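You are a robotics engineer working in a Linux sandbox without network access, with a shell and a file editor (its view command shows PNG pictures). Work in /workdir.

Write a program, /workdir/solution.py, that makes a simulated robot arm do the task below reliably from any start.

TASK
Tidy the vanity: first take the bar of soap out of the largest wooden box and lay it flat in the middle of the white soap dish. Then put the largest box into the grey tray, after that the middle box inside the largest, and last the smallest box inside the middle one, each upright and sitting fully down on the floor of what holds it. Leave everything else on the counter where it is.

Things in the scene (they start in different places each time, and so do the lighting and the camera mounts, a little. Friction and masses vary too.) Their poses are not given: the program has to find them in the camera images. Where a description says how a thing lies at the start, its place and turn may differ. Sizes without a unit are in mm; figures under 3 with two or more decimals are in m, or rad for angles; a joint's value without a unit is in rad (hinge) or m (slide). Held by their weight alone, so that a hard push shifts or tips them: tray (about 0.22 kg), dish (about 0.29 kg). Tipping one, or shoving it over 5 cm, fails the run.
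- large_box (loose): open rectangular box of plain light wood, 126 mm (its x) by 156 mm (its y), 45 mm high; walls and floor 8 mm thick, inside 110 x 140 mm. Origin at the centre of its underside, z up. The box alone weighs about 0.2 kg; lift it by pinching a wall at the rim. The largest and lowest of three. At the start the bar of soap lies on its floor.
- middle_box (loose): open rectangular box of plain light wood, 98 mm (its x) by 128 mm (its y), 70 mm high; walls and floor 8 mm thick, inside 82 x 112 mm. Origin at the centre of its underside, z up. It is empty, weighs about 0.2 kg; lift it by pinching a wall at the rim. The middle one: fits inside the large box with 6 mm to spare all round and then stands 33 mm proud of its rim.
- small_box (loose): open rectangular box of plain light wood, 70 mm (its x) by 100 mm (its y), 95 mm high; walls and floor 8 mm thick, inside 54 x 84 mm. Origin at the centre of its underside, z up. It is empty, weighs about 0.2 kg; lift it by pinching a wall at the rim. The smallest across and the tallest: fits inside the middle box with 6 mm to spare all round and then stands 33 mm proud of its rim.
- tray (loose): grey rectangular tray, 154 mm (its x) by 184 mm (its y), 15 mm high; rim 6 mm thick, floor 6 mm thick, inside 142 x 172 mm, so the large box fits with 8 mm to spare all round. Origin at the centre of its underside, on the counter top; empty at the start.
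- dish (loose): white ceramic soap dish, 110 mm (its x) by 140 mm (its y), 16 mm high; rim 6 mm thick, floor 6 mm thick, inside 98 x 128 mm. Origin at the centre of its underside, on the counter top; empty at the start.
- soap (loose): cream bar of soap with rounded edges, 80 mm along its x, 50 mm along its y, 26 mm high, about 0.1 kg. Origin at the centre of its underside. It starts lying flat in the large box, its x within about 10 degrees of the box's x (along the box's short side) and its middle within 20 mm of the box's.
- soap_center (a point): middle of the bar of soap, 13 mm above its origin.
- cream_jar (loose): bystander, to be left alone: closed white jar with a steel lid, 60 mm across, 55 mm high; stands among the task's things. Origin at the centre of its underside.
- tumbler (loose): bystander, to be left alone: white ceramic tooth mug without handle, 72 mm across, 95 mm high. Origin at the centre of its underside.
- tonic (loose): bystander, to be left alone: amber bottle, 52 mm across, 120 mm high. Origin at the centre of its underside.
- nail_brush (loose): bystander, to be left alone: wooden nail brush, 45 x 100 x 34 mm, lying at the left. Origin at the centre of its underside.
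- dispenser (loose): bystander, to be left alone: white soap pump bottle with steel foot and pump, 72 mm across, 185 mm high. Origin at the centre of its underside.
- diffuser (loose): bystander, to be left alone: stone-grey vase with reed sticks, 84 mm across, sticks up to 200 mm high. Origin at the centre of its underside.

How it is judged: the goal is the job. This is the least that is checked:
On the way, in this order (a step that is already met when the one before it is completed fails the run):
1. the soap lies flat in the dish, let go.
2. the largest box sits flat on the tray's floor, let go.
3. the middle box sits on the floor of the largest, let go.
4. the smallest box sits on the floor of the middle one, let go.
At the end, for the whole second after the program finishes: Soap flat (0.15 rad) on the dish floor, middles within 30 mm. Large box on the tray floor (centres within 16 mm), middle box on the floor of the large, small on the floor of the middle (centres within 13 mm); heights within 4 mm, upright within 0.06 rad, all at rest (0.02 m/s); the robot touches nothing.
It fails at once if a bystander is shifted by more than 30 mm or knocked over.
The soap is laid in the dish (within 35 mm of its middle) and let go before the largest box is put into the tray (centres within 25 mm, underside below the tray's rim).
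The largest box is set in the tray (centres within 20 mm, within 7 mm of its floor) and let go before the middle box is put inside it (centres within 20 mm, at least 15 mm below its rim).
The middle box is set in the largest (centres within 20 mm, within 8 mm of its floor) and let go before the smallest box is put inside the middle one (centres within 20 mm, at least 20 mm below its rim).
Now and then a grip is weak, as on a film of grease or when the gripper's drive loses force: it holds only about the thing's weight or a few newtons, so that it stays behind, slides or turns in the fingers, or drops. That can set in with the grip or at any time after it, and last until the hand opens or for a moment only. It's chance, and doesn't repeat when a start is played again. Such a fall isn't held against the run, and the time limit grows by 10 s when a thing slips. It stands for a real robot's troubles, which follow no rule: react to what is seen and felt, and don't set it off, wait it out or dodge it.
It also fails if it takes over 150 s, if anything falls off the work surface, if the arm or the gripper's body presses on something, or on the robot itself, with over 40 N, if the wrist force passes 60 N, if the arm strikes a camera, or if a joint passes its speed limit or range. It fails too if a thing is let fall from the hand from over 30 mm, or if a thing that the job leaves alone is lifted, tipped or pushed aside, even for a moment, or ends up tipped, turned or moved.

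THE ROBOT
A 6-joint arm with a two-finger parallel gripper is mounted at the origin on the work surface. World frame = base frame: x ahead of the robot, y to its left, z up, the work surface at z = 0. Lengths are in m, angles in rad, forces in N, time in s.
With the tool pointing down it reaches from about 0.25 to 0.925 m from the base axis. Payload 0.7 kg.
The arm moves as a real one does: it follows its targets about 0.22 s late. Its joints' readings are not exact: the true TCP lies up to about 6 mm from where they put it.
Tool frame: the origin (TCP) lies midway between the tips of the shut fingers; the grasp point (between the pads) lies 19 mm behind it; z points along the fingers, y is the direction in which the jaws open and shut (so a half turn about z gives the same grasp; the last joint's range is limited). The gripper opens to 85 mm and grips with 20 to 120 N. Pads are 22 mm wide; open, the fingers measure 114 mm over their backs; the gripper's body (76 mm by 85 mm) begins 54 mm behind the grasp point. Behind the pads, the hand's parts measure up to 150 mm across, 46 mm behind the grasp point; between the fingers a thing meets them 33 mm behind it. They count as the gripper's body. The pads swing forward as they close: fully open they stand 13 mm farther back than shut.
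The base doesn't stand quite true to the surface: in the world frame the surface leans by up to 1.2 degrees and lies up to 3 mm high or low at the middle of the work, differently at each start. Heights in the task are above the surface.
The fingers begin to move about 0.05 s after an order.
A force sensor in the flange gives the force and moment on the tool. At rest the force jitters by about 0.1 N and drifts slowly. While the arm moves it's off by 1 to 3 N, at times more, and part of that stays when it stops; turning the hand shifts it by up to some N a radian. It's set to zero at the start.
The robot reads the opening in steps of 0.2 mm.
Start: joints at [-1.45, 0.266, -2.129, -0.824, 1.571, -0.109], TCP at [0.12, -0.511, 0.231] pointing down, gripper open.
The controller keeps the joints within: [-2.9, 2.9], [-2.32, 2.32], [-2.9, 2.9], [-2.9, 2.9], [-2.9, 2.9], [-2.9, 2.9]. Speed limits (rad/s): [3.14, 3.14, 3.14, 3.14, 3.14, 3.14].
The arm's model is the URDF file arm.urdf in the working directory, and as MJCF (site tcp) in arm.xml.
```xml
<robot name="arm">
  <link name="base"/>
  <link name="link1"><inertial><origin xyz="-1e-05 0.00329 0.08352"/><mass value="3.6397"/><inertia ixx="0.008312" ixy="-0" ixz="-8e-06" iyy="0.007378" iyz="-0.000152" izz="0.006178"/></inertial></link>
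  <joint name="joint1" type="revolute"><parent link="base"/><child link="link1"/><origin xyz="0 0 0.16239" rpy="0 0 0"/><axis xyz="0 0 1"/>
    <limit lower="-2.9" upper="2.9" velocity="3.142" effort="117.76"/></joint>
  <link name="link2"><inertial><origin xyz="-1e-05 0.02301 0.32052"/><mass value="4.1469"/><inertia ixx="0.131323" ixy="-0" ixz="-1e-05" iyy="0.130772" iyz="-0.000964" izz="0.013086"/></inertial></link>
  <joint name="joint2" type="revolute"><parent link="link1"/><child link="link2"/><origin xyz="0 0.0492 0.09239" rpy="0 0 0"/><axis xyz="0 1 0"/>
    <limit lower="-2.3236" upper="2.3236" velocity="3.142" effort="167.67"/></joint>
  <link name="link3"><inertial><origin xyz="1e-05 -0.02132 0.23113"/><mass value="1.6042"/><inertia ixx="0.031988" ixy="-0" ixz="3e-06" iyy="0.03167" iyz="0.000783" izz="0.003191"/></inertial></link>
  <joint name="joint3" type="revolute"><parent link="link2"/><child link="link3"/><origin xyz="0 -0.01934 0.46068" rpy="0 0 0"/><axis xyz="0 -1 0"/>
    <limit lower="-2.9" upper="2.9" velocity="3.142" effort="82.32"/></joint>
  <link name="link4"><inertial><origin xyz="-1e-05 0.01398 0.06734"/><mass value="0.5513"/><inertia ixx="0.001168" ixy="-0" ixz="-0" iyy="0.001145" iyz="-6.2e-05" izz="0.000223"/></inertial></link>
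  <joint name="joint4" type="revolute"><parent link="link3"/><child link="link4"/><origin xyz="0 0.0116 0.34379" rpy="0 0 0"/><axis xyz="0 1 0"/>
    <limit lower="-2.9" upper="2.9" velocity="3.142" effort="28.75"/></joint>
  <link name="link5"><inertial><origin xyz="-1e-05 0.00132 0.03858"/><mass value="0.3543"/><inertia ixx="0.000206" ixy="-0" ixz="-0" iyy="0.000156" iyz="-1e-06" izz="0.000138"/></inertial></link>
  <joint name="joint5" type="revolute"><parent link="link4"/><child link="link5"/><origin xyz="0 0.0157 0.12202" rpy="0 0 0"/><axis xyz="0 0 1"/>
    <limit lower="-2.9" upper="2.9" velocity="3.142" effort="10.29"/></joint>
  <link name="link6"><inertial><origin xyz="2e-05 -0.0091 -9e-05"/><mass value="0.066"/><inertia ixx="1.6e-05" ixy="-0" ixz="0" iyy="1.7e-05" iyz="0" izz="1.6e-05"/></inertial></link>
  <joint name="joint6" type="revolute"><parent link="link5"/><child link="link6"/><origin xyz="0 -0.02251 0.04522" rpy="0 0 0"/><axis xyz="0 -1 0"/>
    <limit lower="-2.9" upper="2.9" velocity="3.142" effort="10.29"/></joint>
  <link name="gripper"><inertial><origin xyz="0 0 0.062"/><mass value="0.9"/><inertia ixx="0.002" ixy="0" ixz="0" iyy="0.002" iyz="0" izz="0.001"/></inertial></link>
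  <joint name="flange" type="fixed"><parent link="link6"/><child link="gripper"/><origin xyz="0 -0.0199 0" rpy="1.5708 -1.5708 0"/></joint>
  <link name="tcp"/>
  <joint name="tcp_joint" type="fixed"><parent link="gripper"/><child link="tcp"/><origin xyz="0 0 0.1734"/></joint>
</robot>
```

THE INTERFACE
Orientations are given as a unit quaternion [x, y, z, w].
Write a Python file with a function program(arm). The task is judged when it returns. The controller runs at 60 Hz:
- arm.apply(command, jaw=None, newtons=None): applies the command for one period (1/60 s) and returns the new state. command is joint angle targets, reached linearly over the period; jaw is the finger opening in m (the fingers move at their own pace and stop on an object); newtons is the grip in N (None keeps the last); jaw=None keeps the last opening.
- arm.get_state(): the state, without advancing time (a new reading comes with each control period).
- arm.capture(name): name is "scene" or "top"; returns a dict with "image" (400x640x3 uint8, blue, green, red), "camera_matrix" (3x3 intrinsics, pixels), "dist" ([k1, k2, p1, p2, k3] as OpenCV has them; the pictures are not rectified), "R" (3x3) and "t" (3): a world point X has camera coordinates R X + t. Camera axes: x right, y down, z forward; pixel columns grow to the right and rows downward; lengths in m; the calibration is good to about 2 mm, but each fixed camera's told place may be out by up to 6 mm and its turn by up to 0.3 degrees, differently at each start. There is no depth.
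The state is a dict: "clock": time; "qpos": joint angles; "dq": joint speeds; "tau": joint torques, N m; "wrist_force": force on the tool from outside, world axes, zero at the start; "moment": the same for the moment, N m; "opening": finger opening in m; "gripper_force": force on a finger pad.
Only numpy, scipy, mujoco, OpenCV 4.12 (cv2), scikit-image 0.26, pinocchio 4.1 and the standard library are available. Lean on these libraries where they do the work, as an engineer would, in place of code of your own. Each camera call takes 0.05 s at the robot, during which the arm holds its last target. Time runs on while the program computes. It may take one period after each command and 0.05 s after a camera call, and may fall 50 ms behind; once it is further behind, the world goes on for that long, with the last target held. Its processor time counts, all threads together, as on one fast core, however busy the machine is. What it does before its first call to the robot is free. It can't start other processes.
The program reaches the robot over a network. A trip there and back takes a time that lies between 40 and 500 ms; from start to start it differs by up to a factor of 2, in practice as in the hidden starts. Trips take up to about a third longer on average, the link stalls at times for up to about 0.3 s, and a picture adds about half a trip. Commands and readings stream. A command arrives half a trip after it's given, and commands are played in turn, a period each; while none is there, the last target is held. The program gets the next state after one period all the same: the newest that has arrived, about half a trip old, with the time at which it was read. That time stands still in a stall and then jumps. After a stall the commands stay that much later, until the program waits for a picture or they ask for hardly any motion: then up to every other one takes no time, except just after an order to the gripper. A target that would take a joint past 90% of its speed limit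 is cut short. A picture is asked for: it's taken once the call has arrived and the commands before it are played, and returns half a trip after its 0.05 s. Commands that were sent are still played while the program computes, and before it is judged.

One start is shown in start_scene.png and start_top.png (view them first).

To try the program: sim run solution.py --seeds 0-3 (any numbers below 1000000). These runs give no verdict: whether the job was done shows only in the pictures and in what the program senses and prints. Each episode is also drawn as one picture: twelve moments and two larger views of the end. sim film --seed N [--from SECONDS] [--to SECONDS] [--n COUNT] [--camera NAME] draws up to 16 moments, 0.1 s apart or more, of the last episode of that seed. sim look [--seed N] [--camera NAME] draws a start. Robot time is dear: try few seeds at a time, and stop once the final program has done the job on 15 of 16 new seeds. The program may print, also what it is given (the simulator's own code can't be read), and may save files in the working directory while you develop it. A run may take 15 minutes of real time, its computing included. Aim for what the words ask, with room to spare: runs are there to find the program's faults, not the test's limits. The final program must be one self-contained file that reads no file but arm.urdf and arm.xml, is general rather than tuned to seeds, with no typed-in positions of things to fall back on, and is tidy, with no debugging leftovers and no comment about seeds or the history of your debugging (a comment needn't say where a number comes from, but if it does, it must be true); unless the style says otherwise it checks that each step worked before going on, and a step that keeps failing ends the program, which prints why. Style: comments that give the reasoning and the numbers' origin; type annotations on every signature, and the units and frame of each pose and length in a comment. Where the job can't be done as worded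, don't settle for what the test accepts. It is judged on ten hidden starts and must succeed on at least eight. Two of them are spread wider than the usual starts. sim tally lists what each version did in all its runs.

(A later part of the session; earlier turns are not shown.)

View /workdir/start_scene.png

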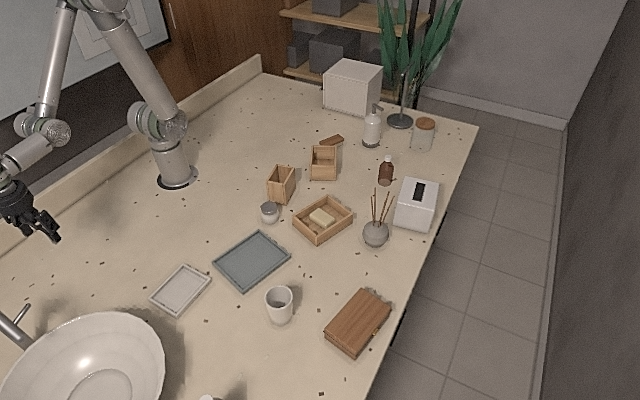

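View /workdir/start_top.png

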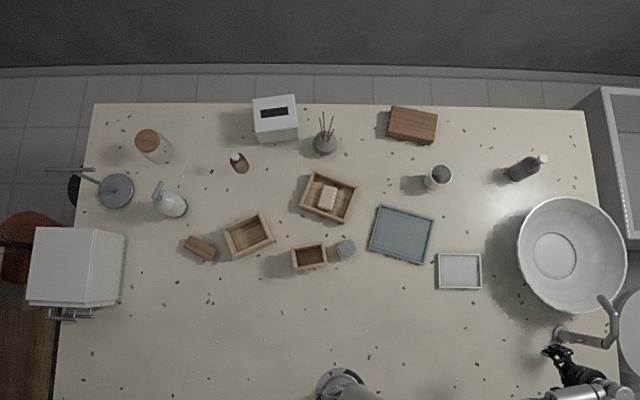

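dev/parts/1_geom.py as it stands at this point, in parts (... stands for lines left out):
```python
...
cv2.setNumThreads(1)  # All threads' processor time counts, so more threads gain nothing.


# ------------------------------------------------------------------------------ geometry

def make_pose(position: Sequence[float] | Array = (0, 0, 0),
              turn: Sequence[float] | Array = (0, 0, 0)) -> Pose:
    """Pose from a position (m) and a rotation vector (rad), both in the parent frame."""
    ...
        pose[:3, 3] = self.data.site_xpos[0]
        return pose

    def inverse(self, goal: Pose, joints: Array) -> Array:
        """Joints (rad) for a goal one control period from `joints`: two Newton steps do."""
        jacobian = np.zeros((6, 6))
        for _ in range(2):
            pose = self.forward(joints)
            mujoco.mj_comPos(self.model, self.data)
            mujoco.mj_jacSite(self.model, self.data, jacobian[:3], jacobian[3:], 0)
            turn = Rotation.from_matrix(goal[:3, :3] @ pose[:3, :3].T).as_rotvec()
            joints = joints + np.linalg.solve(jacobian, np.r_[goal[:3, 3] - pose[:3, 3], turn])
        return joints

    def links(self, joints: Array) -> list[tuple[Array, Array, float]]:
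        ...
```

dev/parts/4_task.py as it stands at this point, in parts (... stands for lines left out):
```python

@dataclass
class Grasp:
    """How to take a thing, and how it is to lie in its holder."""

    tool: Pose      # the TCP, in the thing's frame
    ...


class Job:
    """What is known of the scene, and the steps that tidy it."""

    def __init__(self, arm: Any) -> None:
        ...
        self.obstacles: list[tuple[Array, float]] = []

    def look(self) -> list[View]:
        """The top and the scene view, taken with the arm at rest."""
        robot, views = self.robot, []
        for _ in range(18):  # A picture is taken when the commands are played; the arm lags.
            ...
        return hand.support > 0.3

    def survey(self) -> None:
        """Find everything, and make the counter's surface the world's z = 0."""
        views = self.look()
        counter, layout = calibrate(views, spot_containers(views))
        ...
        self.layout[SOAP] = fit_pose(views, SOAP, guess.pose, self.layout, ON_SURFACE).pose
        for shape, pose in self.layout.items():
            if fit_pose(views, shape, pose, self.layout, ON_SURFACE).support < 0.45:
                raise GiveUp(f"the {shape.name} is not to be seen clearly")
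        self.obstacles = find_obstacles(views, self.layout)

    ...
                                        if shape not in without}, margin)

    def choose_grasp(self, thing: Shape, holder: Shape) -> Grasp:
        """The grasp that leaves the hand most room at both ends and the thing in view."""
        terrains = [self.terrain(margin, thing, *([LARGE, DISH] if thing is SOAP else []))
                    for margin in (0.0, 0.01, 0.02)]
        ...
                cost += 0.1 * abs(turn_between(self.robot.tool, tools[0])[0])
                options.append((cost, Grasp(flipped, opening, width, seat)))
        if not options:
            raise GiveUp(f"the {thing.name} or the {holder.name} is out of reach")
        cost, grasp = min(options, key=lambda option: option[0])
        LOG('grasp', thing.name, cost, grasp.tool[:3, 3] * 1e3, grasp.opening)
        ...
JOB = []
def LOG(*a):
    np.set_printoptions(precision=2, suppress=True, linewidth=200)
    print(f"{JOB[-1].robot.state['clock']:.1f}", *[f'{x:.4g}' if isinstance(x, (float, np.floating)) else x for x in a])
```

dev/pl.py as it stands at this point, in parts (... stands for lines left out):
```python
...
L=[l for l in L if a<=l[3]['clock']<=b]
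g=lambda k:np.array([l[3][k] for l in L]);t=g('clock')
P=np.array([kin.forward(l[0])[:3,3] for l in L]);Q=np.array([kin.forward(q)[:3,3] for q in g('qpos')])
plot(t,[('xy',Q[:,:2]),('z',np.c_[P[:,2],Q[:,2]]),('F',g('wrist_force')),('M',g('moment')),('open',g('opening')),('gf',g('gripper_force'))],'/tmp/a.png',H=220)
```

```bash
cd /workdir; python - <<'E'
p='dev/parts/2_vision.py';s=open(p).read()
# move constants and GiveUp up
a=s.index("# How far a guess may be out (m and rad, own frame)");b=s.index("def spot_containers")
s=s[:a]+s[b:]
s=s.replace('''

class GiveUp(Exception):
    """The job cannot go on; the text says why."""
''','')
s=s.replace("BRIGHTNESS, TINT = 0, 1  # The two channels in which edges are looked for.\n",'''BRIGHTNESS, TINT = 0, 1  # The two channels in which edges are looked for.
# How far a guessed pose may be out, in its own x, y, z (m) and turns about them (rad):
ON_SURFACE = (0.01, 0.01, 0.0003, 0.002, 0.002, 0.1)  # lying flat at a known height
IN_HAND = (0.002, 0.002, 0.002, 0.01, 0.01, 0.015)    # held as it was taken
FREE = (0.01, 0.01, 0.01, 0.1, 0.1, 0.1)              # at any height and tilt nearby
''')
s=s.replace("def locate_hand(views: Sequence[View], tool: Pose, opening: float) -> Fit:","def locate_hand(views: Sequence[View], tool: Pose, opening: float, doubt: float) -> Fit:")
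s=s.replace('''given where its TCP is expected (world) and its
    opening (m). The support is the poorer view's correlation with the drawn outline."""''','''within `doubt` (m) of where its TCP is expected (world),
    at an opening (m). The support is the poorer view's match with the drawn outline."""''')
s=s.replace("shift_grid(0.014, 0.014, 0.002)","shift_grid(doubt, doubt, 0.002)")
s=s.replace("    reach = 12  # px; covers the search below, which covers the cameras' and the arm's errors\n","    reach = 14  # px, more than any shift tried below\n")
a=s.index("def locate_hand")
s=s[:a]+'''def tipped(shape: Shape, pose: Pose, degrees: Iterable[float], ways: int) -> list[Pose]:
    """The pose tipped about the shape's middle by each angle, in `ways` directions."""
    middle = make_pose((0, 0, shape.height / 2))
    return [pose @ middle @ make_pose(turn=np.radians(angle) * np.array([np.cos(way), np.sin(way), 0]))
            @ np.linalg.inv(middle)
            for angle in degrees for way in np.arange(ways) * 2 * np.pi / ways]


def best_fit(views: Sequence[View], shape: Shape, guesses: Sequence[Fit], others: Layout) -> Fit:
    """Refine each guess freely and return the one that then has most edge evidence."""
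    poses = [guess.pose for guess in guesses]
    for _ in range(2):
        poses = [fit_pose(views, shape, pose, others, FREE).pose for pose in poses]
    return search(views, shape, poses, np.zeros((1, 3)), others)[0]


def find_fallen(views: Sequence[View], shape: Shape, last: Pose, others: Layout) -> Fit:
    """A thing that was let go at about the pose `last` (world) and now lies within 0.15 m,
    flat or leaning on something. The support is the mean edge evidence."""
    top = views[0]
    level = make_pose((*last[:2, 3], 0.015), (0, 0, yaw_of(last)))
    leaning = [pose for heading in turned(level, range(-30, 31, 6)) for pose in
               tipped(shape, heading, (10, 20, 32, 45), 4) + tipped(shape, heading, (15, 30), 8)]
    fits = []
    for guesses in (turned(level, range(-90, 90, 5)), leaning):
        # The top view gives a line of sight; both together then give the height along it.
        found = []
        for guess in search([top], shape, guesses, shift_grid(0.15, 0, 0.003), {})[:24]:
            sight = top.camera.eye - transform(guess.pose, np.array([0, 0, shape.height / 2]))
            shifts = (np.arange(-0.018, 0.09, 0.002)[:, None, None] * sight / sight[2]
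                      + shift_grid(0.003, 0, 0.0015)).reshape(-1, 3)
            found += search(views, shape, [guess.pose], shifts, others)
        found.sort(key=lambda fit: -fit.support)
        fits.append(best_fit(views, shape, found[:5], others))
        if fits[0].support > 0.75:  # as good as a thing standing in the clear ever scores
            break
    return max(fits, key=lambda fit: fit.support)


'''+s[a:]
open(p,'w').write(s)

p='dev/parts/1_geom.py';s=open(p).read()
s=s.replace('''

# ------------------------------------------------------------------------------ geometry''','''

class GiveUp(Exception):
    """The job cannot go on; the text says why."""


class Setback(Exception):
    """This try went wrong in a way that another may put right; the text says how."""


class Bump(Setback):
    """The hand or its load has met something where the way should be free."""


# ------------------------------------------------------------------------------ geometry''')
s=s.replace('''    def inverse(self, goal: Pose, joints: Array) -> Array:
        """Joints (rad) for a goal one control period from `joints`: two Newton steps do."""
        jacobian = np.zeros((6, 6))
        for _ in range(2):''','''    def inverse(self, goal: Pose, joints: Array, steps: int = 2) -> Array:
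        """Joints (rad) for a goal, by Newton steps from `joints`; two do for one period's move."""
        jacobian = np.zeros((6, 6))
        for _ in range(steps):''')
s=s.replace('''            joints = joints + np.linalg.solve(jacobian, np.r_[goal[:3, 3] - pose[:3, 3], turn])
''','''            change = np.linalg.solve(jacobian, np.r_[goal[:3, 3] - pose[:3, 3], turn])
            joints = joints + change / max(1, np.abs(change).max() / 0.3)  # Stay on this branch.
''')
open(p,'w').write(s)

p='dev/parts/3_motion.py';s=open(p).read()
a=s.index("class Setback");b=s.index("class Robot")
s=s[:a]+s[b:]
s=s.replace('''        if self.grip and abs(self.opening - self.grip[0]) > 0.003:
            self.grip = None
            raise Slip("the fingers' opening changed")
''','''        # A sound grip keeps its opening to 0.2 mm and its force to a tenth.
        if self.grip and (abs(self.opening - self.grip[0]) > 0.0015
                          or self.state["gripper_force"] < 0.4 * self.grip[1]):
            self.grip = None
            raise Setback(f"the grip gave way ({self.opening * 1000:.1f} mm, "
                          f"{self.state['gripper_force']:.0f} N)")
''')
a=s.index("    def settle(self)");b=s.index("        start = self.tool\n        swing")
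s=s[:a]+'''    def settle(self, within: float = 0.0015) -> None:
        """Wait until the TCP reads `within` (m) of its command. That takes a round trip and
        the arm's lag, up to about 1 s; friction makes the last millimetre slow."""
        goal = self.kinematics.forward(self.joints)[:3, 3]
        self.wait_until(lambda: np.abs(self.state["dq"]).max() < 0.05 and np.linalg.norm(
            self.kinematics.forward(self.state["qpos"])[:3, 3] - goal) < within, 1.6)

    def can_reach(self, tool: Pose) -> bool:
        """Whether the TCP can take a pose (world) with 0.04 rad to spare at every joint."""
        bearing = np.arctan2(tool[1, 3], tool[0, 3])
        # From a mid-reach posture with the hand down; the last joint takes up the yaw.
        joints = np.array([bearing, 0.6, -2.0, -1.03, np.pi / 2, bearing - yaw_of(tool)])
        goal = between(self.base, tool)
        joints = self.kinematics.inverse(goal, joints, steps=12)
        return bool(np.abs(self.kinematics.forward(joints) - goal).max() < 1e-3
                    and (np.abs(joints) < JOINT_LIMITS - 0.04).all())

    def follow(self, places: Array, shares: Array, goal: Pose, speed: float,
               stop: Callable[[], bool] | None = None) -> bool:
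        """Move the TCP through `places` (m, world) at `speed` (m/s), turning it to the goal's
        attitude (world); `shares` says how much of the turn is done at each place.
        Returns True if `stop` cut the move short, and raises Bump on a large force."""
'''+s[b:]
s=s.replace("        shares = np.linspace(0, 1, len(places)) if shares is None else shares\n","")
a=s.index("            if np.linalg.norm(self.force - resting) > limit:");b=s.index("    def back_off")
s=s[:a]+'''            if stop and stop():
                self.back_off()
                return True
            # The sensor's own reading shifts by up to some 5 N a radian as the hand turns.
            if np.linalg.norm(self.force - resting) > 20 + 5 * abs(swing):
                self.back_off()
                raise Bump("the hand met something on its way")
        return False

    def move(self, goal: Pose, speed: float, stop: Callable[[], bool] | None = None) -> bool:
        """Move the TCP straight to a pose (world) at `speed` (m/s); see `follow`."""
        return self.follow(np.array([self.tool[:3, 3], goal[:3, 3]]), np.array([0, 1]), goal,
                           speed, stop)

'''+s[b:]
a=s.index("    def touch_down");b=s.index("    def close")
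s=s[:a]+'''    def lower(self, goal: Pose, speed: float, hanging: float) -> bool:
        """Move down to a pose (world) at `speed` (m/s) and come to rest; returns True, and
        stops short, if the hand is pushed up. `hanging` is the vertical force (N) when it
        isn't: 4 N more is above the sensor's wander, and twice a box's weight."""
        def pushed() -> bool:
            return bool(self.force[2] - hanging > 4.0)

        if pushed() or self.move(goal, speed, pushed):
            return True
        self.settle()
        return pushed()

'''+s[b:]
a=s.index("def within_reach");b=s.index("# ------------------------------------------------------------------------------ planning")
s=s[:a]+s[b:]
s=s.replace('''HEADROOM = 0.02                     # m kept above everything passed over
ELBOW_ROOM = 0.015                  # m kept beside everything passed by
''','''# m kept above everything passed over: more than a box can slide down in the pinch (24 mm)
HEADROOM = 0.028
''')
a=s.index("class Terrain")
s=s[:a]+'''class Terrain:
    """How high things stand on the counter (m), on a grid over world x and y."""

    def __init__(self, obstacles: Sequence[tuple[Array, float]], layout: Layout,
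                 without: Sequence[Shape] = ()) -> None:
        things = {}
        for shape, pose in layout.items():
            box = transform(pose, corners(*shape.bounds))
            things[shape] = box[:, :2], box[:, 2].max()
        self.bystanders = self.draw(obstacles)
        # A tall bystander's footprint is a generous guess, but it can't overlap a known thing.
        self.bystanders[(self.widened(self.draw(things.values()), 0.01) > 0)
                        & (self.bystanders > 0.1)] = 0
        self.heights = np.maximum(self.bystanders, self.draw(
            footprint for shape, footprint in things.items() if shape not in without))

    @staticmethod
    def draw(footprints: Iterable[tuple[Array, float]]) -> Array:
        """A map of footprints, each given by its corners (m, world x and y) and height (m)."""
        heights = np.zeros(GRID_SIZE, np.float32)
        for outline, height in sorted(footprints, key=lambda footprint: footprint[1]):
            cells = np.round((outline - GRID_ORIGIN) / CELL).astype(np.int32)[:, ::-1]
            cv2.fillConvexPoly(heights, cv2.convexHull(cells), float(height))
        return heights

    @staticmethod
    def widened(heights: Array, margin: float) -> Array:
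        """A map with everything on it grown by `margin` (m) all round."""
        size = 2 * round(margin / CELL) + 1
        return cv2.dilate(heights, cv2.getStructuringElement(cv2.MORPH_ELLIPSE, (size, size)))

    @staticmethod
    def gap(heights: Array, points: Array) -> float:
        """The least height (m) of any of the points (m, world) above a map."""
        cells = np.round((points[:, :2] - GRID_ORIGIN) / CELL).astype(int)
        return float((points[:, 2] - heights[tuple(cells.clip(0, np.array(GRID_SIZE) - 1).T)]).min())

    @staticmethod
    def lowest(heights: Array, reaches: Array) -> Array:
        """At each of the STATIONS, the lowest TCP height (m) at which all the points
        `reaches` (m from the TCP, world axes) are above a map."""
        pad = 50  # cells; more than any load reaches out
        padded, lowest = np.pad(heights, pad), np.zeros_like(heights[::2, ::2])
        cells = np.round(reaches[:, :2] / CELL).astype(int) + pad
        for (i, j), z in zip(cells.tolist(), reaches[:, 2].tolist()):
            np.maximum(lowest, padded[i:i + GRID_SIZE[0]:2, j:j + GRID_SIZE[1]:2] - z, out=lowest)
        return lowest

    def free_spot(self, tool: Pose, load: Array) -> Array:
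        """The TCP place (m, world x and y) nearest to a pose (world) at which `load` (points,
        m, tool frame) can be lowered onto bare counter, with 20 mm to spare all round."""
        lowest = self.lowest(self.widened(self.heights, 0.02), load @ tool[:3, :3].T)
        free = STATIONS[(lowest < lowest.min() + 0.002) & WORKABLE]
        return free[np.linalg.norm(free - tool[:2, 3], axis=1).argmin()]

    def route(self, start: Pose, goal: Pose, load: Array, stay_low: bool) -> tuple[Array, Array]:
        """A way for the TCP between two poses (world) that keeps `load` (points, m, tool
        frame) clear: its places (m, world) and the share of the turn done at each. It rises
        straight from the start and comes straight down on the goal.

        With `stay_low` it goes round things rather than over them and keeps near the
        counter, so that a load that slips falls a short way, onto nothing, and stays upright."""
        swing, _ = turn_between(start, goal)

        def reaches(share: float) -> Array:
            return load @ (make_pose(turn=(0, 0, (share - 1) * swing)) @ goal)[:3, :3].T

        def share_at(places: Array) -> Array:
            """The hand turns in the middle of the way, clear of the neighbours at its ends."""
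            gone, left = (np.linalg.norm(places - pose[:2, 3], axis=-1) for pose in (start, goal))
            return (gone / (gone + left + 1e-9) * 1.5 - 0.25).clip(0, 1)

        def lowest(heights: Array) -> Array:
            stages = [self.lowest(heights, reaches(share)) for share in np.linspace(0, 1, 5)]
            return np.choose(np.round(4 * share_at(STATIONS)).astype(int), stages)

        tight, close, wide = (self.widened(self.heights, margin) for margin in (0.005, 0.015, 0.03))
        # Going 50 mm higher than need be costs as much as three times the way.
        excess = (lowest(close) + lowest(wide)) / 2
        excess -= excess.min() if stay_low else max(start[2, 3], goal[2, 3]) - HEADROOM
        cost = 1 + 40 * excess.clip(0) + 100 * ~WORKABLE
        if stay_low:  # A bystander mustn't be hit by anything that falls.
            over = lowest(self.widened(self.bystanders, 0.02))
            cost += 4 * (over > over.min() + 0.01)
        ends = [np.round((pose[:2, 3] - GRID_ORIGIN) / (2 * CELL)).astype(int)
                for pose in (start, goal)]
        way = np.array([STATIONS[cell] for cell in route_through_array(cost, *ends)[0]])
        way = np.r_[[start[:2, 3]], way[1:-1], [goal[:2, 3]]]
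        # Mirroring the ends before smoothing leaves them where they are.
        way = np.pad(way, ((12, 12), (0, 0)), "reflect", reflect_type="odd")
        way = ndimage.gaussian_filter1d(way, 3, axis=0)[12:-12]
        along = np.r_[0, np.cumsum(np.linalg.norm(np.diff(way, axis=0), axis=1) + 1e-6)]
        shares = np.r_[np.maximum.accumulate(share_at(way))[:-1], 1]
        # Near its ends the arm is slow and true to the path, so less room beside it will do.
        needed = np.array([
            HEADROOM - self.gap(close if 0.03 < gone < along[-1] - 0.03 else tight,
                                reaches(share) + [*place, 0])
            for place, share, gone in zip(way, shares, along)])
        if not stay_low:
            needed = np.maximum(needed, np.interp(along, along[[0, -1]], (start[2, 3], goal[2, 3])))
        needed[[0, -1]] = np.maximum(needed[[0, -1]], (start[2, 3], goal[2, 3]))
        # Be at height 20 mm early, as the arm lags and cuts corners, and climb at most 0.7:1.
        heights = (needed - 0.7 * (np.abs(along[:, None] - along) - 0.02).clip(0)).max(1)
        places = np.c_[way, heights]
        return (np.r_[[start[:3, 3], places[0]], places, [places[-1], goal[:3, 3]]],
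                np.r_[0, 0, shares, 1, 1])
'''
s=s.replace('''GRID_SIZE = (240, 340)              # cells along x and y
''','''GRID_SIZE = (240, 340)              # cells along x and y
# Routes are planned between every second cell (m, world x and y),
STATIONS = np.moveaxis(np.indices(GRID_SIZE)[:, ::2, ::2], 0, 2) * CELL + GRID_ORIGIN
# and keep to the mapped part of the counter. Low down and nearer than about 0.34 m to the
# base axis, the elbow is at its stop.
WORKABLE = ((np.abs(np.linalg.norm(STATIONS, axis=2) - 0.58) < 0.23)
            & (STATIONS > AREA[0]).all(2) & (STATIONS < AREA[1] - 0.1).all(2))
''')
s=s.replace('''# Distance (m) of the TCP from the base axis. Low down and nearer, the elbow is at its stop.
REACH = (0.33, 0.88)
''','')
s=s.replace('''        # A place given twice is a pause, long enough to keep the corner there sharp.
''','''        # A place given twice is a pause, which keeps the corner there sharp.
''')
s=s.replace("np.where(spans < 1e-9, 0.2, spans)","np.where(spans < 1e-9, 0.15, spans)")
open(p,'w').write(s)
E
cat > dev/parts/4_task.py <<'E'


# ---------------------------------------------------------------------------------- task

PINCH_DEPTH = 0.024    # m below the rim; a nested box stands 33 mm proud, which leaves 9 mm
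PINCH_OPENING = 0.034  # m; 13 mm either side of a wall, and still fits the small box's 54 mm
FINGER = 0.0145        # m, a finger's thickness: (114 - 85) / 2 mm
# N. A box's weight pries at the pads with up to about 8 N. Gripped no harder than this, a
# thing that is pressed onto something slides in the fingers before the wrist's 60 N limit.
GRIP = 32.0
TRAVEL_SPEED, CARRY_SPEED, NEAR_SPEED = 0.35, 0.22, 0.08  # m/s
# m/s. The force is read up to 0.8 s late, and rises by some 8 N for each mm pressed on.
TOUCH_SPEED = 0.003
TRIES = 4  # for each step
POINTING_DOWN = make_pose(turn=(np.pi, 0, 0))


@dataclass
class Grasp:
    """How to take a thing, and how it is to lie in its holder."""

    thing: Shape
    tool: Pose      # the TCP, in the thing's frame
    opening: float  # m, of the fingers on the way in and out
    seat: Pose      # the thing, in the holder's frame

    @property
    def width(self) -> float:
        """Thickness (m) of what is between the fingers."""
        return self.thing.wall or self.thing.size[1]


def containers_round(layout: Layout, pose: Pose) -> list[Shape]:
    """The containers over whose floor a pose (world) is."""
    return [shape for shape, place in layout.items() if shape.wall
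            and (np.abs(between(place, pose)[:2, 3]) < shape.hollow[1, :2]).all()]


def soap_grasps(layout: Layout) -> list[tuple[Pose, float]]:
    """TCP poses (soap's frame) and openings (m) for taking the soap across its width.
    Where a wall is near, that finger goes down the middle of the gap."""
    width = SOAP.size[1]
    play = np.array([0.011, 0.011])  # m from the soap to the finger on its -y and +y side
    for container in containers_round(layout, layout[SOAP]):
        soap = between(layout[container], layout[SOAP])
        for i, side in enumerate((-1, 1)):
            pad = transform(soap, np.array([[x, side * width / 2, 0] for x in (-0.011, 0.011)]))
            outward = side * soap[:2, 1] + 1e-9
            gap = ((np.sign(outward) * container.hollow[1, :2] - pad[:, :2]) / outward).min()
            play[i] = np.clip((gap - FINGER) / 2, 0.003, play[i])
    # Shut on the soap, the fingertips are 8 mm above its underside.
    place = (0, (play[1] - play[0]) / 2, 0.008 - tip_setback(width))
    return [(make_pose(place) @ POINTING_DOWN, width + play.sum())]


def wall_grasps(box: Shape) -> list[tuple[Pose, float]]:
    """TCP poses (box's frame) and openings (m) for pinching each wall at its middle,
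    where the box's weight doesn't twist it about the pads."""
    grasps = []
    for axis, side in product((0, 1), (-1, 1)):
        place = np.array([0, 0, box.height - PINCH_DEPTH])
        place[axis] = side * (box.size[axis] - box.wall) / 2
        grasps.append((make_pose(place, (0, 0, (1 - axis) * np.pi / 2)) @ POINTING_DOWN,
                       PINCH_OPENING))
    return grasps


def levelled(pose: Pose, height: float) -> Pose:
    """A pose (world) stood upright at a height (m), with its x, y and heading kept."""
    return make_pose((*pose[:2, 3], height), (0, 0, yaw_of(pose)))


class Job:
    """What is known of the scene, and the steps that tidy it."""

    def __init__(self, arm: Any) -> None:
        self.robot = Robot(arm)
        self.cameras: dict[str, Camera] = {}
        self.layout: Layout = {}  # where each thing was last seen or let go
        self.obstacles: list[tuple[Array, float]] = []
        self.poised: Grasp | None = None  # the grasp over which the open hand waits

    # Seeing

    def look(self) -> list[View]:
        """The top and the scene view, taken with the arm at rest."""
        robot, views = self.robot, []
        robot.settle(0.002)
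        for name in ("top", "scene"):
            shot = robot.arm.capture(name)
            if name not in self.cameras:
                told = np.eye(4)
                told[:3, :3], told[:3, 3] = shot["R"], np.ravel(shot["t"])
                self.cameras[name] = Camera(np.array(shot["camera_matrix"]), np.linalg.inv(told))
            views.append(View(shot, self.cameras[name]))
        robot.step()
        self.mask_robot(views)
        return views

    def mask_robot(self, views: Sequence[View]) -> None:
        """Mark in the views what the arm and the hand cover."""
        robot = self.robot
        tool, joints = robot.sensed, robot.state["qpos"]
        base = tool @ np.linalg.inv(robot.kinematics.forward(joints))
        links = [(transform(base, start), transform(base, end), radius)
                 for start, end, radius in robot.kinematics.links(joints)]
        for view in views:
            view.cover(links, [transform(tool, part) for part in hand_parts(robot.opening)])

    def sight_hand(self, views: Sequence[View]) -> None:
        """Find the hand in the views and learn the arm's error there. At first that is the
        cameras' and the arm's together; later only its change from place to place."""
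        robot = self.robot
        hand = locate_hand(views, robot.sensed, robot.opening, 0.004 if robot.sightings else 0.016)
        LOG('hand', robot.sensed[:3, 3], (hand.pose - robot.sensed)[:3, 3] * 1e3, DBG.pop())
        if hand.support > 0.25:  # A hand in plain view scores 0.4 to 0.8.
            robot.note_sighting(hand.pose)
            self.mask_robot(views)

    def survey(self) -> None:
        """Find everything, and make the counter's surface the world's z = 0."""
        views = self.look()
        counter, layout = calibrate(views, spot_containers(views))
        self.robot.base = np.linalg.inv(counter)
        for camera in self.cameras.values():
            camera.pose = between(counter, camera.pose)
        self.layout = {shape: between(counter, pose) for shape, pose in layout.items()}
        # The soap is searched for twice as far from the box's middle as it is said to lie.
        guesses = turned(raised(self.layout[LARGE], LARGE.wall), range(-24, 25, 4))
        guess = search(views, SOAP, guesses, shift_grid(0.04, 0, 0.002), self.layout)[0]
        self.layout[SOAP] = fit_pose(views, SOAP, guess.pose, self.layout, ON_SURFACE).pose
        for shape, pose in self.layout.items():
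            if fit_pose(views, shape, pose, self.layout, ON_SURFACE).support < 0.45:
                raise GiveUp(f"the {shape.name} is not to be seen clearly")
        self.obstacles = find_obstacles(views, self.layout)

    def remeasure(self, views: Sequence[View], shape: Shape) -> bool:
        """Look for a thing within 12 mm and 6 degrees of its last pose, lying as it did.
        If it is there, update its pose and return True."""
        last = self.layout[shape]
        guess = search(views, shape, turned(last, range(-6, 7, 2)), shift_grid(0.012, 0, 0.001),
                       self.layout)[0]
        flat = fit_pose(views, shape, guess.pose, self.layout, ON_SURFACE)
        # Set free, the fit of a box that sits flat strays by up to about 2 mm and 0.035 rad.
        # One caught on the tray's rim, the lowest, is 4.5 mm high and 0.06 rad askew.
        free = between(flat.pose, fit_pose(views, shape, flat.pose, self.layout, FREE).pose)
        LOG('remeasure', shape.name, guess.support, flat.support, (flat.pose - last)[:3, 3] * 1e3, np.degrees(turn_of(between(last, flat.pose))[2]), 'free', free[:3, 3] * 1e3, tilt_of(free))
        if flat.support < 0.55 or (shape.tint > 0 and shape.wall
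                                   and (free[2, 3] > 0.003 or tilt_of(free) > 0.05)):
            return False
        self.layout[shape] = flat.pose
        return True

    def relocate(self, thing: Shape) -> None:
        """After a setback, find the thing again, and whatever it may have knocked."""
        views = self.look_from_aside(self.layout[thing])
        near = [shape for shape, pose in self.layout.items() if shape is not thing
                and np.linalg.norm(pose[:2, 3] - self.layout[thing][:2, 3]) < 0.22]
        self.find(views, thing)
        for shape in near:
            # A holder that is mostly hidden by what lies in it stays where it was believed.
            if not self.remeasure(views, shape) and not any(
                    shape in containers_round(self.layout, pose)
                    for other, pose in self.layout.items() if other is not shape):
                self.find(views, shape)

    def find(self, views: Sequence[View], shape: Shape) -> None:
        """Search widely for a thing that isn't where it was."""
        fit = find_fallen(views, shape, self.layout[shape], self.layout)
        LOG('fallen', shape.name, fit.support, fit.pose[:3, 3] * 1e3, tilt_of(fit.pose), (fit.pose - self.layout[shape])[:3, 3] * 1e3)
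        if fit.support < 0.45 or tilt_of(fit.pose) > 0.9:
            raise GiveUp(f"the {shape.name} is lost from sight or has fallen over")
        self.layout[shape] = fit.pose
        # If it is nearly flat on the counter or a floor, it is exactly so. The soap is so
        # small and round that its tilt is measured only roughly.
        floor = max([0.0] + [self.layout[other][2, 3] + other.wall
                             for other in containers_round(self.layout, fit.pose)
                             if other.size[0] > shape.size[0]])
        if abs(fit.pose[2, 3] - floor) < 0.004 and tilt_of(fit.pose) < (0.045 if shape.wall else 0.12):
            self.layout[shape] = fit_pose(views, shape, levelled(fit.pose, floor), self.layout,
                                          ON_SURFACE).pose

    def is_seated(self, thing: Shape, holder: Shape) -> bool:
        """Whether a thing, as last measured, lies flat on its holder's floor: a box anywhere
        that it fits, give or take 2 mm, and the soap within 10 mm of the middle."""
        pose = between(self.layout[holder], self.layout[thing])
        if abs(pose[2, 3] - holder.wall) > 0.002 or tilt_of(pose) > 0.03:
            return False
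        if thing is SOAP:
            return bool(np.linalg.norm(pose[:2, 3]) < 0.01)
        reach = np.abs(transform(pose, corners(*thing.bounds))[:, :2])
        return bool((reach < holder.hollow[1, :2] + 0.002).all())

    def measure_held(self, views: Sequence[View], thing: Shape, held: Pose) -> Pose:
        """The held thing's pose in the tool frame, given the one expected (`held`).
        It can have slid down the pads or turned between them without the opening changing."""
        tool = self.robot.sensed
        expected = tool @ held
        pivot = tool @ make_pose((0, 0, -0.012))  # the middle of where the pads press
        guesses = [pivot @ make_pose(turn=(0, np.radians(angle), 0)) @ between(pivot, expected)
                   for angle in range(-30, 31, 3)]
        slides = np.mgrid[-0.006:0.0061:0.002, -0.002:0.0021:0.002, -0.004:0.0241:0.002]
        guesses = search(views, thing, guesses, slides.reshape(3, -1).T @ tool[:3, :3].T, self.layout)
        best = best_fit(views, thing, guesses[:2], self.layout)
        firm = fit_pose(views, thing, expected, self.layout, IN_HAND).pose
        firm = search(views, thing, [firm], np.zeros((1, 3)), self.layout)[0]
        LOG('held', firm.support, (firm.pose - expected)[:3, 3] * 1e3, np.degrees(turn_of(between(expected, firm.pose))), 'best', best.support, (best.pose - expected)[:3, 3] * 1e3, np.degrees(turn_of(between(expected, best.pose))),
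            [len(expected_outline(v, thing, expected, self.layout).points) for v in views])
        if thing is SOAP:  # The fingers hide most of it, and the dish has room to spare.
            return held
        if firm.support > max(best.support - 0.1, 0.45):
            return between(tool, firm.pose)
        if best.support < 0.55 or tilt_of(best.pose) > 0.2 or best.pose[2, 3] < expected[2, 3] - 0.014:
            raise Setback("it has shifted too far in the fingers")
        return between(tool, best.pose)

    # Moving

    def terrain(self, *without: Shape) -> Terrain:
        return Terrain(self.obstacles, self.layout, without)

    def travel(self, goal: Pose, opening: float) -> None:
        """Take the empty hand to a pose (world), setting the fingers' opening (m) on the way."""
        robot = self.robot
        self.poised = None
        route = self.terrain().route(robot.tool, goal, hand_underside(max(opening, robot.opening)),
                                     stay_low=False)
        robot.step(jaw=opening)
        robot.follow(*route, goal, TRAVEL_SPEED)

    def look_from_aside(self, subject: Pose) -> list[View]:
        """Views with the arm swung out of the way, to the other side from a pose (world)."""
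        side = -1 if subject[1, 3] > -0.05 else 1
        self.travel(make_pose((0.3, side * 0.27, 0.2)) @ POINTING_DOWN, PINCH_OPENING)
        return self.look()

    def choose_grasp(self, thing: Shape, holder: Shape) -> Grasp:
        """The grasp that leaves the hand most room at both ends and the thing in view."""
        # The soap's own grasp sees to the walls round it.
        walls = [holder, *containers_round(self.layout, self.layout[SOAP])] if thing is SOAP else []
        heights = self.terrain(thing, *walls).heights
        crowding = [(Terrain.widened(heights, margin), weight)
                    for margin, weight in ((0.0, 20), (0.01, 4), (0.02, 0.5))]
        # The soap goes lengthwise in the dish, as the boxes do in each other.
        seats = turned(make_pose((0, 0, holder.wall)), (90, 270) if thing is SOAP else (0, 180))
        options = []
        for (grip, opening), seat in product(
                soap_grasps(self.layout) if thing is SOAP else wall_grasps(thing), seats):
            for tool in turned(grip, (0, 180)):
                seated = self.layout[holder] @ seat
                ends = self.layout[thing] @ tool, seated @ tool
                if not all(map(self.robot.can_reach, ends)):
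                    continue
                hand = hand_underside(opening)
                cost = sum(weight * (Terrain.gap(grown, transform(end, hand)) < 0.003)
                           for end in ends for grown, weight in crowding)
                # With the hand on the robot's side of a box, it hides least from the cameras.
                cost += 15 * (np.linalg.norm(ends[1][:2, 3]) - np.linalg.norm(seated[:2, 3]))
                cost += 15 * np.linalg.norm(tool[:2, 3])  # the weight's leverage on the pads
                cost += 0.5 * abs(turn_between(*ends)[0])
                cost += 0.1 * abs(turn_between(self.robot.tool, ends[0])[0])
                options.append((cost, Grasp(thing, tool, opening, seat)))
        if not options:
            raise GiveUp(f"the {thing.name} or the {holder.name} is out of reach")
        cost, grasp = min(options, key=lambda option: option[0])
        LOG('grasp', thing.name, cost, grasp.tool[:3, 3] * 1e3, grasp.opening)
        return grasp

    def poise(self, thing: Shape, holder: Shape) -> list[View]:
        """Bring the open hand over the thing and calibrate it there; returns the views."""
        grasp = self.choose_grasp(thing, holder)
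        for distance in (0.065, 0.11, 0.16):  # m; higher up, the hand has another background
            self.travel(self.layout[thing] @ grasp.tool @ make_pose((0, 0, -distance)), grasp.opening)
            views = self.look()
            self.sight_hand(views)
            if self.robot.sightings:
                self.poised = grasp
                return views
        raise GiveUp("the hand is not to be seen clearly")

    def take(self, grasp: Grasp) -> None:
        """From the poise, go down on the thing and shut the fingers on it."""
        robot, thing = self.robot, grasp.thing
        target, hanging = self.layout[thing] @ grasp.tool, robot.force[2]
        # The soap leaves the fingers little room, so pause once they are 5 mm past the
        # large box's rim, which is 29 mm above where they stop.
        depths = (0.024 - tip_setback(grasp.opening) + tip_setback(grasp.width), 0) if thing is SOAP else (0,)
        robot.move(target @ make_pose((0, 0, -0.045)), NEAR_SPEED)
        for depth in depths:
            if robot.lower(target @ make_pose((0, 0, -depth)), NEAR_SPEED, hanging):
                raise Bump("the fingers came down on something")
        robot.close(GRIP)
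        LOG('closed', robot.opening, robot.state['gripper_force'])
        if abs(robot.opening - grasp.width) > 0.004:
            raise Setback(f"the fingers shut to {robot.opening * 1000:.1f} mm")
        robot.grip = robot.opening, GRIP
        robot.step()

    def lift(self, thing: Shape, held: Pose, load: Array) -> None:
        """Raise the held thing clear of what is round it, level it, and see that it came."""
        robot = self.robot
        heights = Terrain.widened(self.terrain(thing).heights, 0.005)
        poses = [robot.tool]
        if tilt_of(robot.tool @ held) > 0.03:
            poses.append(levelled(robot.tool @ held, self.layout[thing][2, 3]) @ np.linalg.inv(held))
        rise = HEADROOM - min(Terrain.gap(heights, transform(pose, load)) for pose in poses)
        for pose in poses:
            robot.move(raised(pose, rise), NEAR_SPEED)
        robot.settle(0.003)

    def insert(self, thing: Shape, holder: Shape, seat: Pose, held: Pose) -> None:
        """From above the holder, lower the thing onto its floor. `seat` is the thing's pose
        there (world), and `held` its expected pose in the tool frame."""
        robot = self.robot
        depth = holder.height - holder.wall
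        for _ in range(2):
            views = self.look()
            self.sight_hand(views)
            target = seat @ np.linalg.inv(self.measure_held(views, thing, held))
            hanging = robot.force[2]
            robot.move(raised(target, depth + 0.012), NEAR_SPEED)
            # The force arrives too late to stop a fast move, so pause 5 mm past the rim,
            # where a miss would press with a harmless force.
            if not robot.lower(raised(target, depth - 0.005), NEAR_SPEED / 2, hanging):
                break
            LOG('rim!')
            robot.move(raised(target, depth + HEADROOM), NEAR_SPEED)
        else:
            raise Bump(f"it keeps catching on the {holder.name}'s rim")
        if depth > 0.012:  # The heights are good to about 3 mm.
            robot.lower(raised(target, 0.003), NEAR_SPEED, hanging)
        touched = robot.lower(raised(target, -0.006), TOUCH_SPEED, hanging)
        LOG('touch', touched, (robot.tool - target)[2, 3] * 1e3)

    def put_down(self, grasp: Grasp, held: Pose, load: Array, spots: Sequence[Pose]) -> None:
        """After a setback, set down what is still in the hand: at the nearest of the known
        `spots` (the thing's poses, world) or on bare counter. `held` and `load` as in `transfer`."""
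        robot, thing = self.robot, grasp.thing

        def gone() -> bool:
            return robot.opening < grasp.width - 0.004

        robot.grip = None
        robot.wait_until(gone, 0.5)
        if gone():
            return
        terrain, here = self.terrain(thing), robot.tool @ held
        bare = shifted(levelled(here, 0), (*terrain.free_spot(robot.tool, load) - robot.tool[:2, 3], 0))
        spot = min([*spots, bare], key=lambda pose: np.linalg.norm(pose[:2, 3] - here[:2, 3]))
        target = spot @ np.linalg.inv(held)
        LOG('put down', spot[:3, 3], here[:3, 3], robot.opening, robot.state['gripper_force'])
        if np.linalg.norm(spot[:2, 3] - here[:2, 3]) > 0.005:
            above = raised(target, HEADROOM)
            robot.follow(*terrain.route(robot.tool, above, load, stay_low=True), above,
                         CARRY_SPEED, gone)
        else:
            target = raised(robot.tool, target[2, 3] - robot.tool[2, 3])
        robot.settle(0.003)
        hanging = robot.force[2]
        # It may hang lower than it was taken, by up to the pinch's depth.
        for height, speed in ((PINCH_DEPTH, NEAR_SPEED / 2), (-0.002, 3 * TOUCH_SPEED)):
            if not gone() and robot.tool[2, 3] > target[2, 3] + height:
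                robot.lower(raised(target, height), speed, hanging)
        self.layout[thing] = robot.sensed @ held

    def transfer(self, thing: Shape, holder: Shape) -> None:
        """Take a thing to its holder. Whatever happens, the hand ends open, empty and clear."""
        robot = self.robot
        if not self.poised or self.poised.thing is not thing:
            self.poise(thing, holder)
        grasp, self.poised = self.poised, None
        origin, seat = self.layout[thing], self.layout[holder] @ grasp.seat
        held = np.linalg.inv(grasp.tool)  # the thing in the tool frame
        if thing is SOAP:
            held[1, 3] = 0  # Shutting the fingers draws it to their middle.
        # Points (m, tool frame) that bound hand and thing from below.
        load = np.r_[hand_underside(grasp.width),
                     transform(held, lattice(thing.bounds[0], thing.bounds[1] * [1, 1, 0]))]
        try:
            self.take(grasp)
            try:
                self.lift(thing, held, load)
                above = raised(seat, holder.height - holder.wall + HEADROOM) @ np.linalg.inv(held)
                route = self.terrain(thing).route(robot.tool, above, load, stay_low=True)
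                LOG('lifted', route[0][[0, -1], 2], route[0][:, 2].max())
                robot.follow(*route, above, CARRY_SPEED)
                self.insert(thing, holder, seat, held)
                self.layout[thing] = seat
            except Setback as e:
                LOG('SETBACK', e)
                self.layout[thing] = robot.sensed @ held
                self.put_down(grasp, held, load, [seat] + [origin] * (tilt_of(origin) < 0.03))
                raise
        finally:
            robot.open(grasp.opening)
            robot.move(robot.tool @ make_pose((0, 0, -0.05)), 1.5 * NEAR_SPEED)

    def do_step(self, index: int) -> None:
        """Carry out one of the STEPS until the pictures show it done."""
        thing, holder = STEPS[index]
        for _ in range(TRIES):
            try:
                self.transfer(thing, holder)
                # The pictures that calibrate the hand over the next thing also check this one.
                views = (self.poise(*STEPS[index + 1]) if index + 1 < len(STEPS)
                         else self.look_from_aside(self.layout[holder]))
                if self.remeasure(views, thing) and self.is_seated(thing, holder):
                    return
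                trouble = f"it is not seen to sit in the {holder.name}"
            except Setback as setback:
                trouble = str(setback)
            print(f"{thing.name}: {trouble}; looking again")
            self.relocate(thing)
            if self.is_seated(thing, holder):
                return
        raise GiveUp(f"the {thing.name} is not in the {holder.name} after {TRIES} tries: {trouble}")


def program(arm: Any) -> None:
    """Do the task, or stop and print why it can't be done."""
    job = Job(arm)
    JOB.append(job)
    try:
        job.survey()
        for index, (thing, holder) in enumerate(STEPS):
            job.do_step(index)
            print(f"The {thing.name} is in the {holder.name}.")
    except (GiveUp, Setback) as reason:
        print(f"Stopped: {reason}.")


JOB = []
def LOG(*a):
    np.set_printoptions(precision=2, suppress=True, linewidth=200)
    print(f"{JOB[-1].robot.state['clock']:.1f}", *[f'{x:.3g}' if isinstance(x, (float, np.floating)) else x for x in a])
E
sh dev/build.sh
cat > dev/t6.py <<'E'
# offline: survey + plans for every stored start
from h import *
import glob
class A:
    def __init__(s,D): s.D=D
    def get_state(s): return s.D['s']
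    def apply(s,*a,**k): return s.D['s']
    def capture(s,n): return s.D['c'][n]
ims=[]
for f in [f'dev/data/s{i}.pkl' for i in range(12)]:
    j=Job(A(pickle.load(open(f,'rb'))));JOB.append(j);j.survey();o=[]
    im=cv2.applyColorMap((j.terrain().heights/.2*255).astype('uint8'),cv2.COLORMAP_BONE);im=cv2.resize(im,None,fx=2,fy=2,interpolation=0)
    for (t,h),c in zip(STEPS,[(0,255,255),(0,0,255),(0,255,0),(255,100,0)]):
        t0=time.time();g=j.choose_grasp(t,h);held=np.linalg.inv(g.tool)
        load=np.r_[hand_underside(g.width),transform(held,lattice(t.bounds[0],t.bounds[1]*[1,1,0]))]
        seat=j.layout[h]@g.seat;ab=raised(seat,h.height-h.wall+HEADROOM)@g.tool
        P,sh=j.terrain(t).route(j.layout[t]@g.tool,ab,load,True);z=(P[2:-2,2]-g.tool[2,3])*1e3
        o.append(f'{z[0]:.0f}/{z.min():.0f}/{z.max():.0f}/{z[-1]:.0f} L{np.linalg.norm(np.diff(P,axis=0),axis=1).sum():.2f} {time.time()-t0:.2f}s')
        cv2.polylines(im,[((P[:,:2]-GRID_ORIGIN)/CELL*2)[:,::-1].astype('int32')],False,c);j.layout[t]=seat
    print(f,o);ims.append(im[420:80:-1,620:60:-1])
sheet(ims,4,'/tmp/a.png')
E
python dev/t6.py
```

View /tmp/a.png

```text
0.0 grasp soap 0.496 [ 0.   -0.05  4.89] 0.0719
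0.0 grasp large box 0.363 [-59.   0.  21.] 0.034
0.0 grasp middle box 1.16 [  0. -60.  46.] 0.034
0.0 grasp small box 0.103 [-31.   0.  71.] 0.034
dev/data/s0.pkl ['73/44/73/44 L0.39 0.08s', '28/28/43/43 L0.30 0.12s', '28/28/79/79 L0.36 0.11s', '28/28/112/112 L0.41 0.11s']
0.0 grasp soap 0.876 [0.   0.   4.89] 0.072
0.0 grasp large box 0.505 [-59.   0.  21.] 0.034
0.0 grasp middle box 0.297 [-45.   0.  46.] 0.034
0.0 grasp small box 0.255 [-31.   0.  71.] 0.034
dev/data/s1.pkl ['73/44/73/44 L0.40 0.09s', '28/28/98/43 L0.85 0.17s', '28/28/83/79 L0.39 0.15s', '28/28/112/112 L0.84 0.14s']
0.0 grasp soap 0.894 [0.   0.   4.89] 0.072
0.0 grasp large box 0.228 [-59.   0.  21.] 0.034
0.0 grasp middle box 0.239 [-45.   0.  46.] 0.034
0.0 grasp small box 0.118 [-31.   0.  71.] 0.034
dev/data/s2.pkl ['73/44/73/44 L0.52 0.11s', '28/28/123/43 L0.82 0.16s', '28/28/79/79 L0.66 0.14s', '28/28/112/112 L0.40 0.12s']
0.0 grasp soap 0.943 [ 0.   -0.24  4.89] 0.0715
0.0 grasp large box 0.332 [-59.   0.  21.] 0.034
0.0 grasp middle box 0.119 [-45.   0.  46.] 0.034
0.0 grasp small box 0.12 [-31.   0.  71.] 0.034
dev/data/s3.pkl ['73/43/73/44 L0.64 0.07s', '28/28/43/43 L0.25 0.12s', '48/48/79/79 L0.27 0.11s', '28/28/112/112 L0.50 0.10s']
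0.0 grasp soap 0.774 [ 0.   -1.93  4.89] 0.0681
0.0 grasp large box 0.408 [-59.   0.  21.] 0.034
0.0 grasp middle box 0.0983 [-45.   0.  46.] 0.034
0.0 grasp small box 0.218 [-31.   0.  71.] 0.034
dev/data/s4.pkl ['73/28/78/44 L1.05 0.06s', '28/28/123/43 L0.80 0.09s', '28/28/79/79 L0.53 0.10s', '28/28/112/112 L0.40 0.10s']
0.0 grasp soap 0.703 [ 0.   -1.96  4.89] 0.0681
0.0 grasp large box 0.457 [-59.   0.  21.] 0.034
0.0 grasp middle box 0.408 [-45.   0.  46.] 0.034
0.0 grasp small box 0.188 [-31.   0.  71.] 0.034
dev/data/s5.pkl ['73/44/73/44 L0.28 0.05s', '51/43/83/43 L0.47 0.08s', '28/28/83/79 L0.85 0.09s', '28/28/112/112 L0.67 0.10s']
0.0 grasp soap 0.907 [ 0.   -0.93  4.89] 0.0701
0.0 grasp large box 0.157 [-59.   0.  21.] 0.034
0.0 grasp middle box 0.162 [-45.   0.  46.] 0.034
0.0 grasp small box 0.431 [-31.   0.  71.] 0.034
dev/data/s6.pkl ['73/43/73/44 L0.55 0.08s', '35/35/43/43 L0.26 0.12s', '111/28/123/79 L0.90 0.10s', '28/28/112/112 L0.44 0.11s']
0.0 grasp soap 0.875 [0.   0.   4.89] 0.072
0.0 grasp large box 0.186 [-59.   0.  21.] 0.034
0.0 grasp middle box 0.197 [-45.   0.  46.] 0.034
0.0 grasp small box 0.0814 [-31.   0.  71.] 0.034
dev/data/s7.pkl ['73/36/73/44 L0.47 0.08s', '28/28/43/43 L0.28 0.13s', '28/28/79/79 L0.42 0.12s', '28/28/112/112 L0.69 0.11s']
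0.0 grasp soap 0.749 [ 0.   -0.88  4.89] 0.0702
0.0 grasp large box 0.463 [-59.   0.  21.] 0.034
0.0 grasp middle box 0.458 [ 0. 60. 46.] 0.034
0.0 grasp small box 0.417 [ 0. 46. 71.] 0.034
dev/data/s8.pkl ['73/28/73/44 L0.69 0.08s', '28/28/98/43 L0.88 0.13s', '28/28/79/79 L0.59 0.12s', '28/28/112/112 L0.73 0.11s']
0.0 grasp soap 0.77 [0.   1.32 4.89] 0.0694
0.0 grasp large box 0.546 [-59.   0.  21.] 0.034
0.0 grasp middle box 0.227 [-45.   0.  46.] 0.034
0.0 grasp small box 0.369 [-31.   0.  71.] 0.034
dev/data/s9.pkl ['73/37/73/44 L0.45 0.08s', '28/28/83/43 L0.77 0.14s', '28/28/79/79 L0.82 0.12s', '28/28/112/112 L0.39 0.11s']
0.0 grasp soap 0.765 [ 0.   -0.99  4.89] 0.07
0.0 grasp large box 0.161 [-59.   0.  21.] 0.034
0.0 grasp middle box 0.175 [-45.   0.  46.] 0.034
0.0 grasp small box 0.171 [-31.   0.  71.] 0.034
dev/data/s10.pkl ['73/33/73/44 L0.48 0.09s', '28/28/98/43 L0.67 0.14s', '28/28/79/79 L0.57 0.12s', '28/28/112/112 L0.82 0.12s']
0.0 grasp soap 0.65 [0.   1.73 4.89] 0.0685
0.0 grasp large box 0.816 [-59.   0.  21.] 0.034
0.0 grasp middle box 0.42 [-45.   0.  46.] 0.034
0.0 grasp small box 0.19 [-31.   0.  71.] 0.034
dev/data/s11.pkl ['73/43/98/44 L0.78 0.09s', '28/28/98/73 L0.71 0.14s', '58/58/79/79 L0.31 0.12s', '28/28/112/112 L0.46 0.11s']
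```

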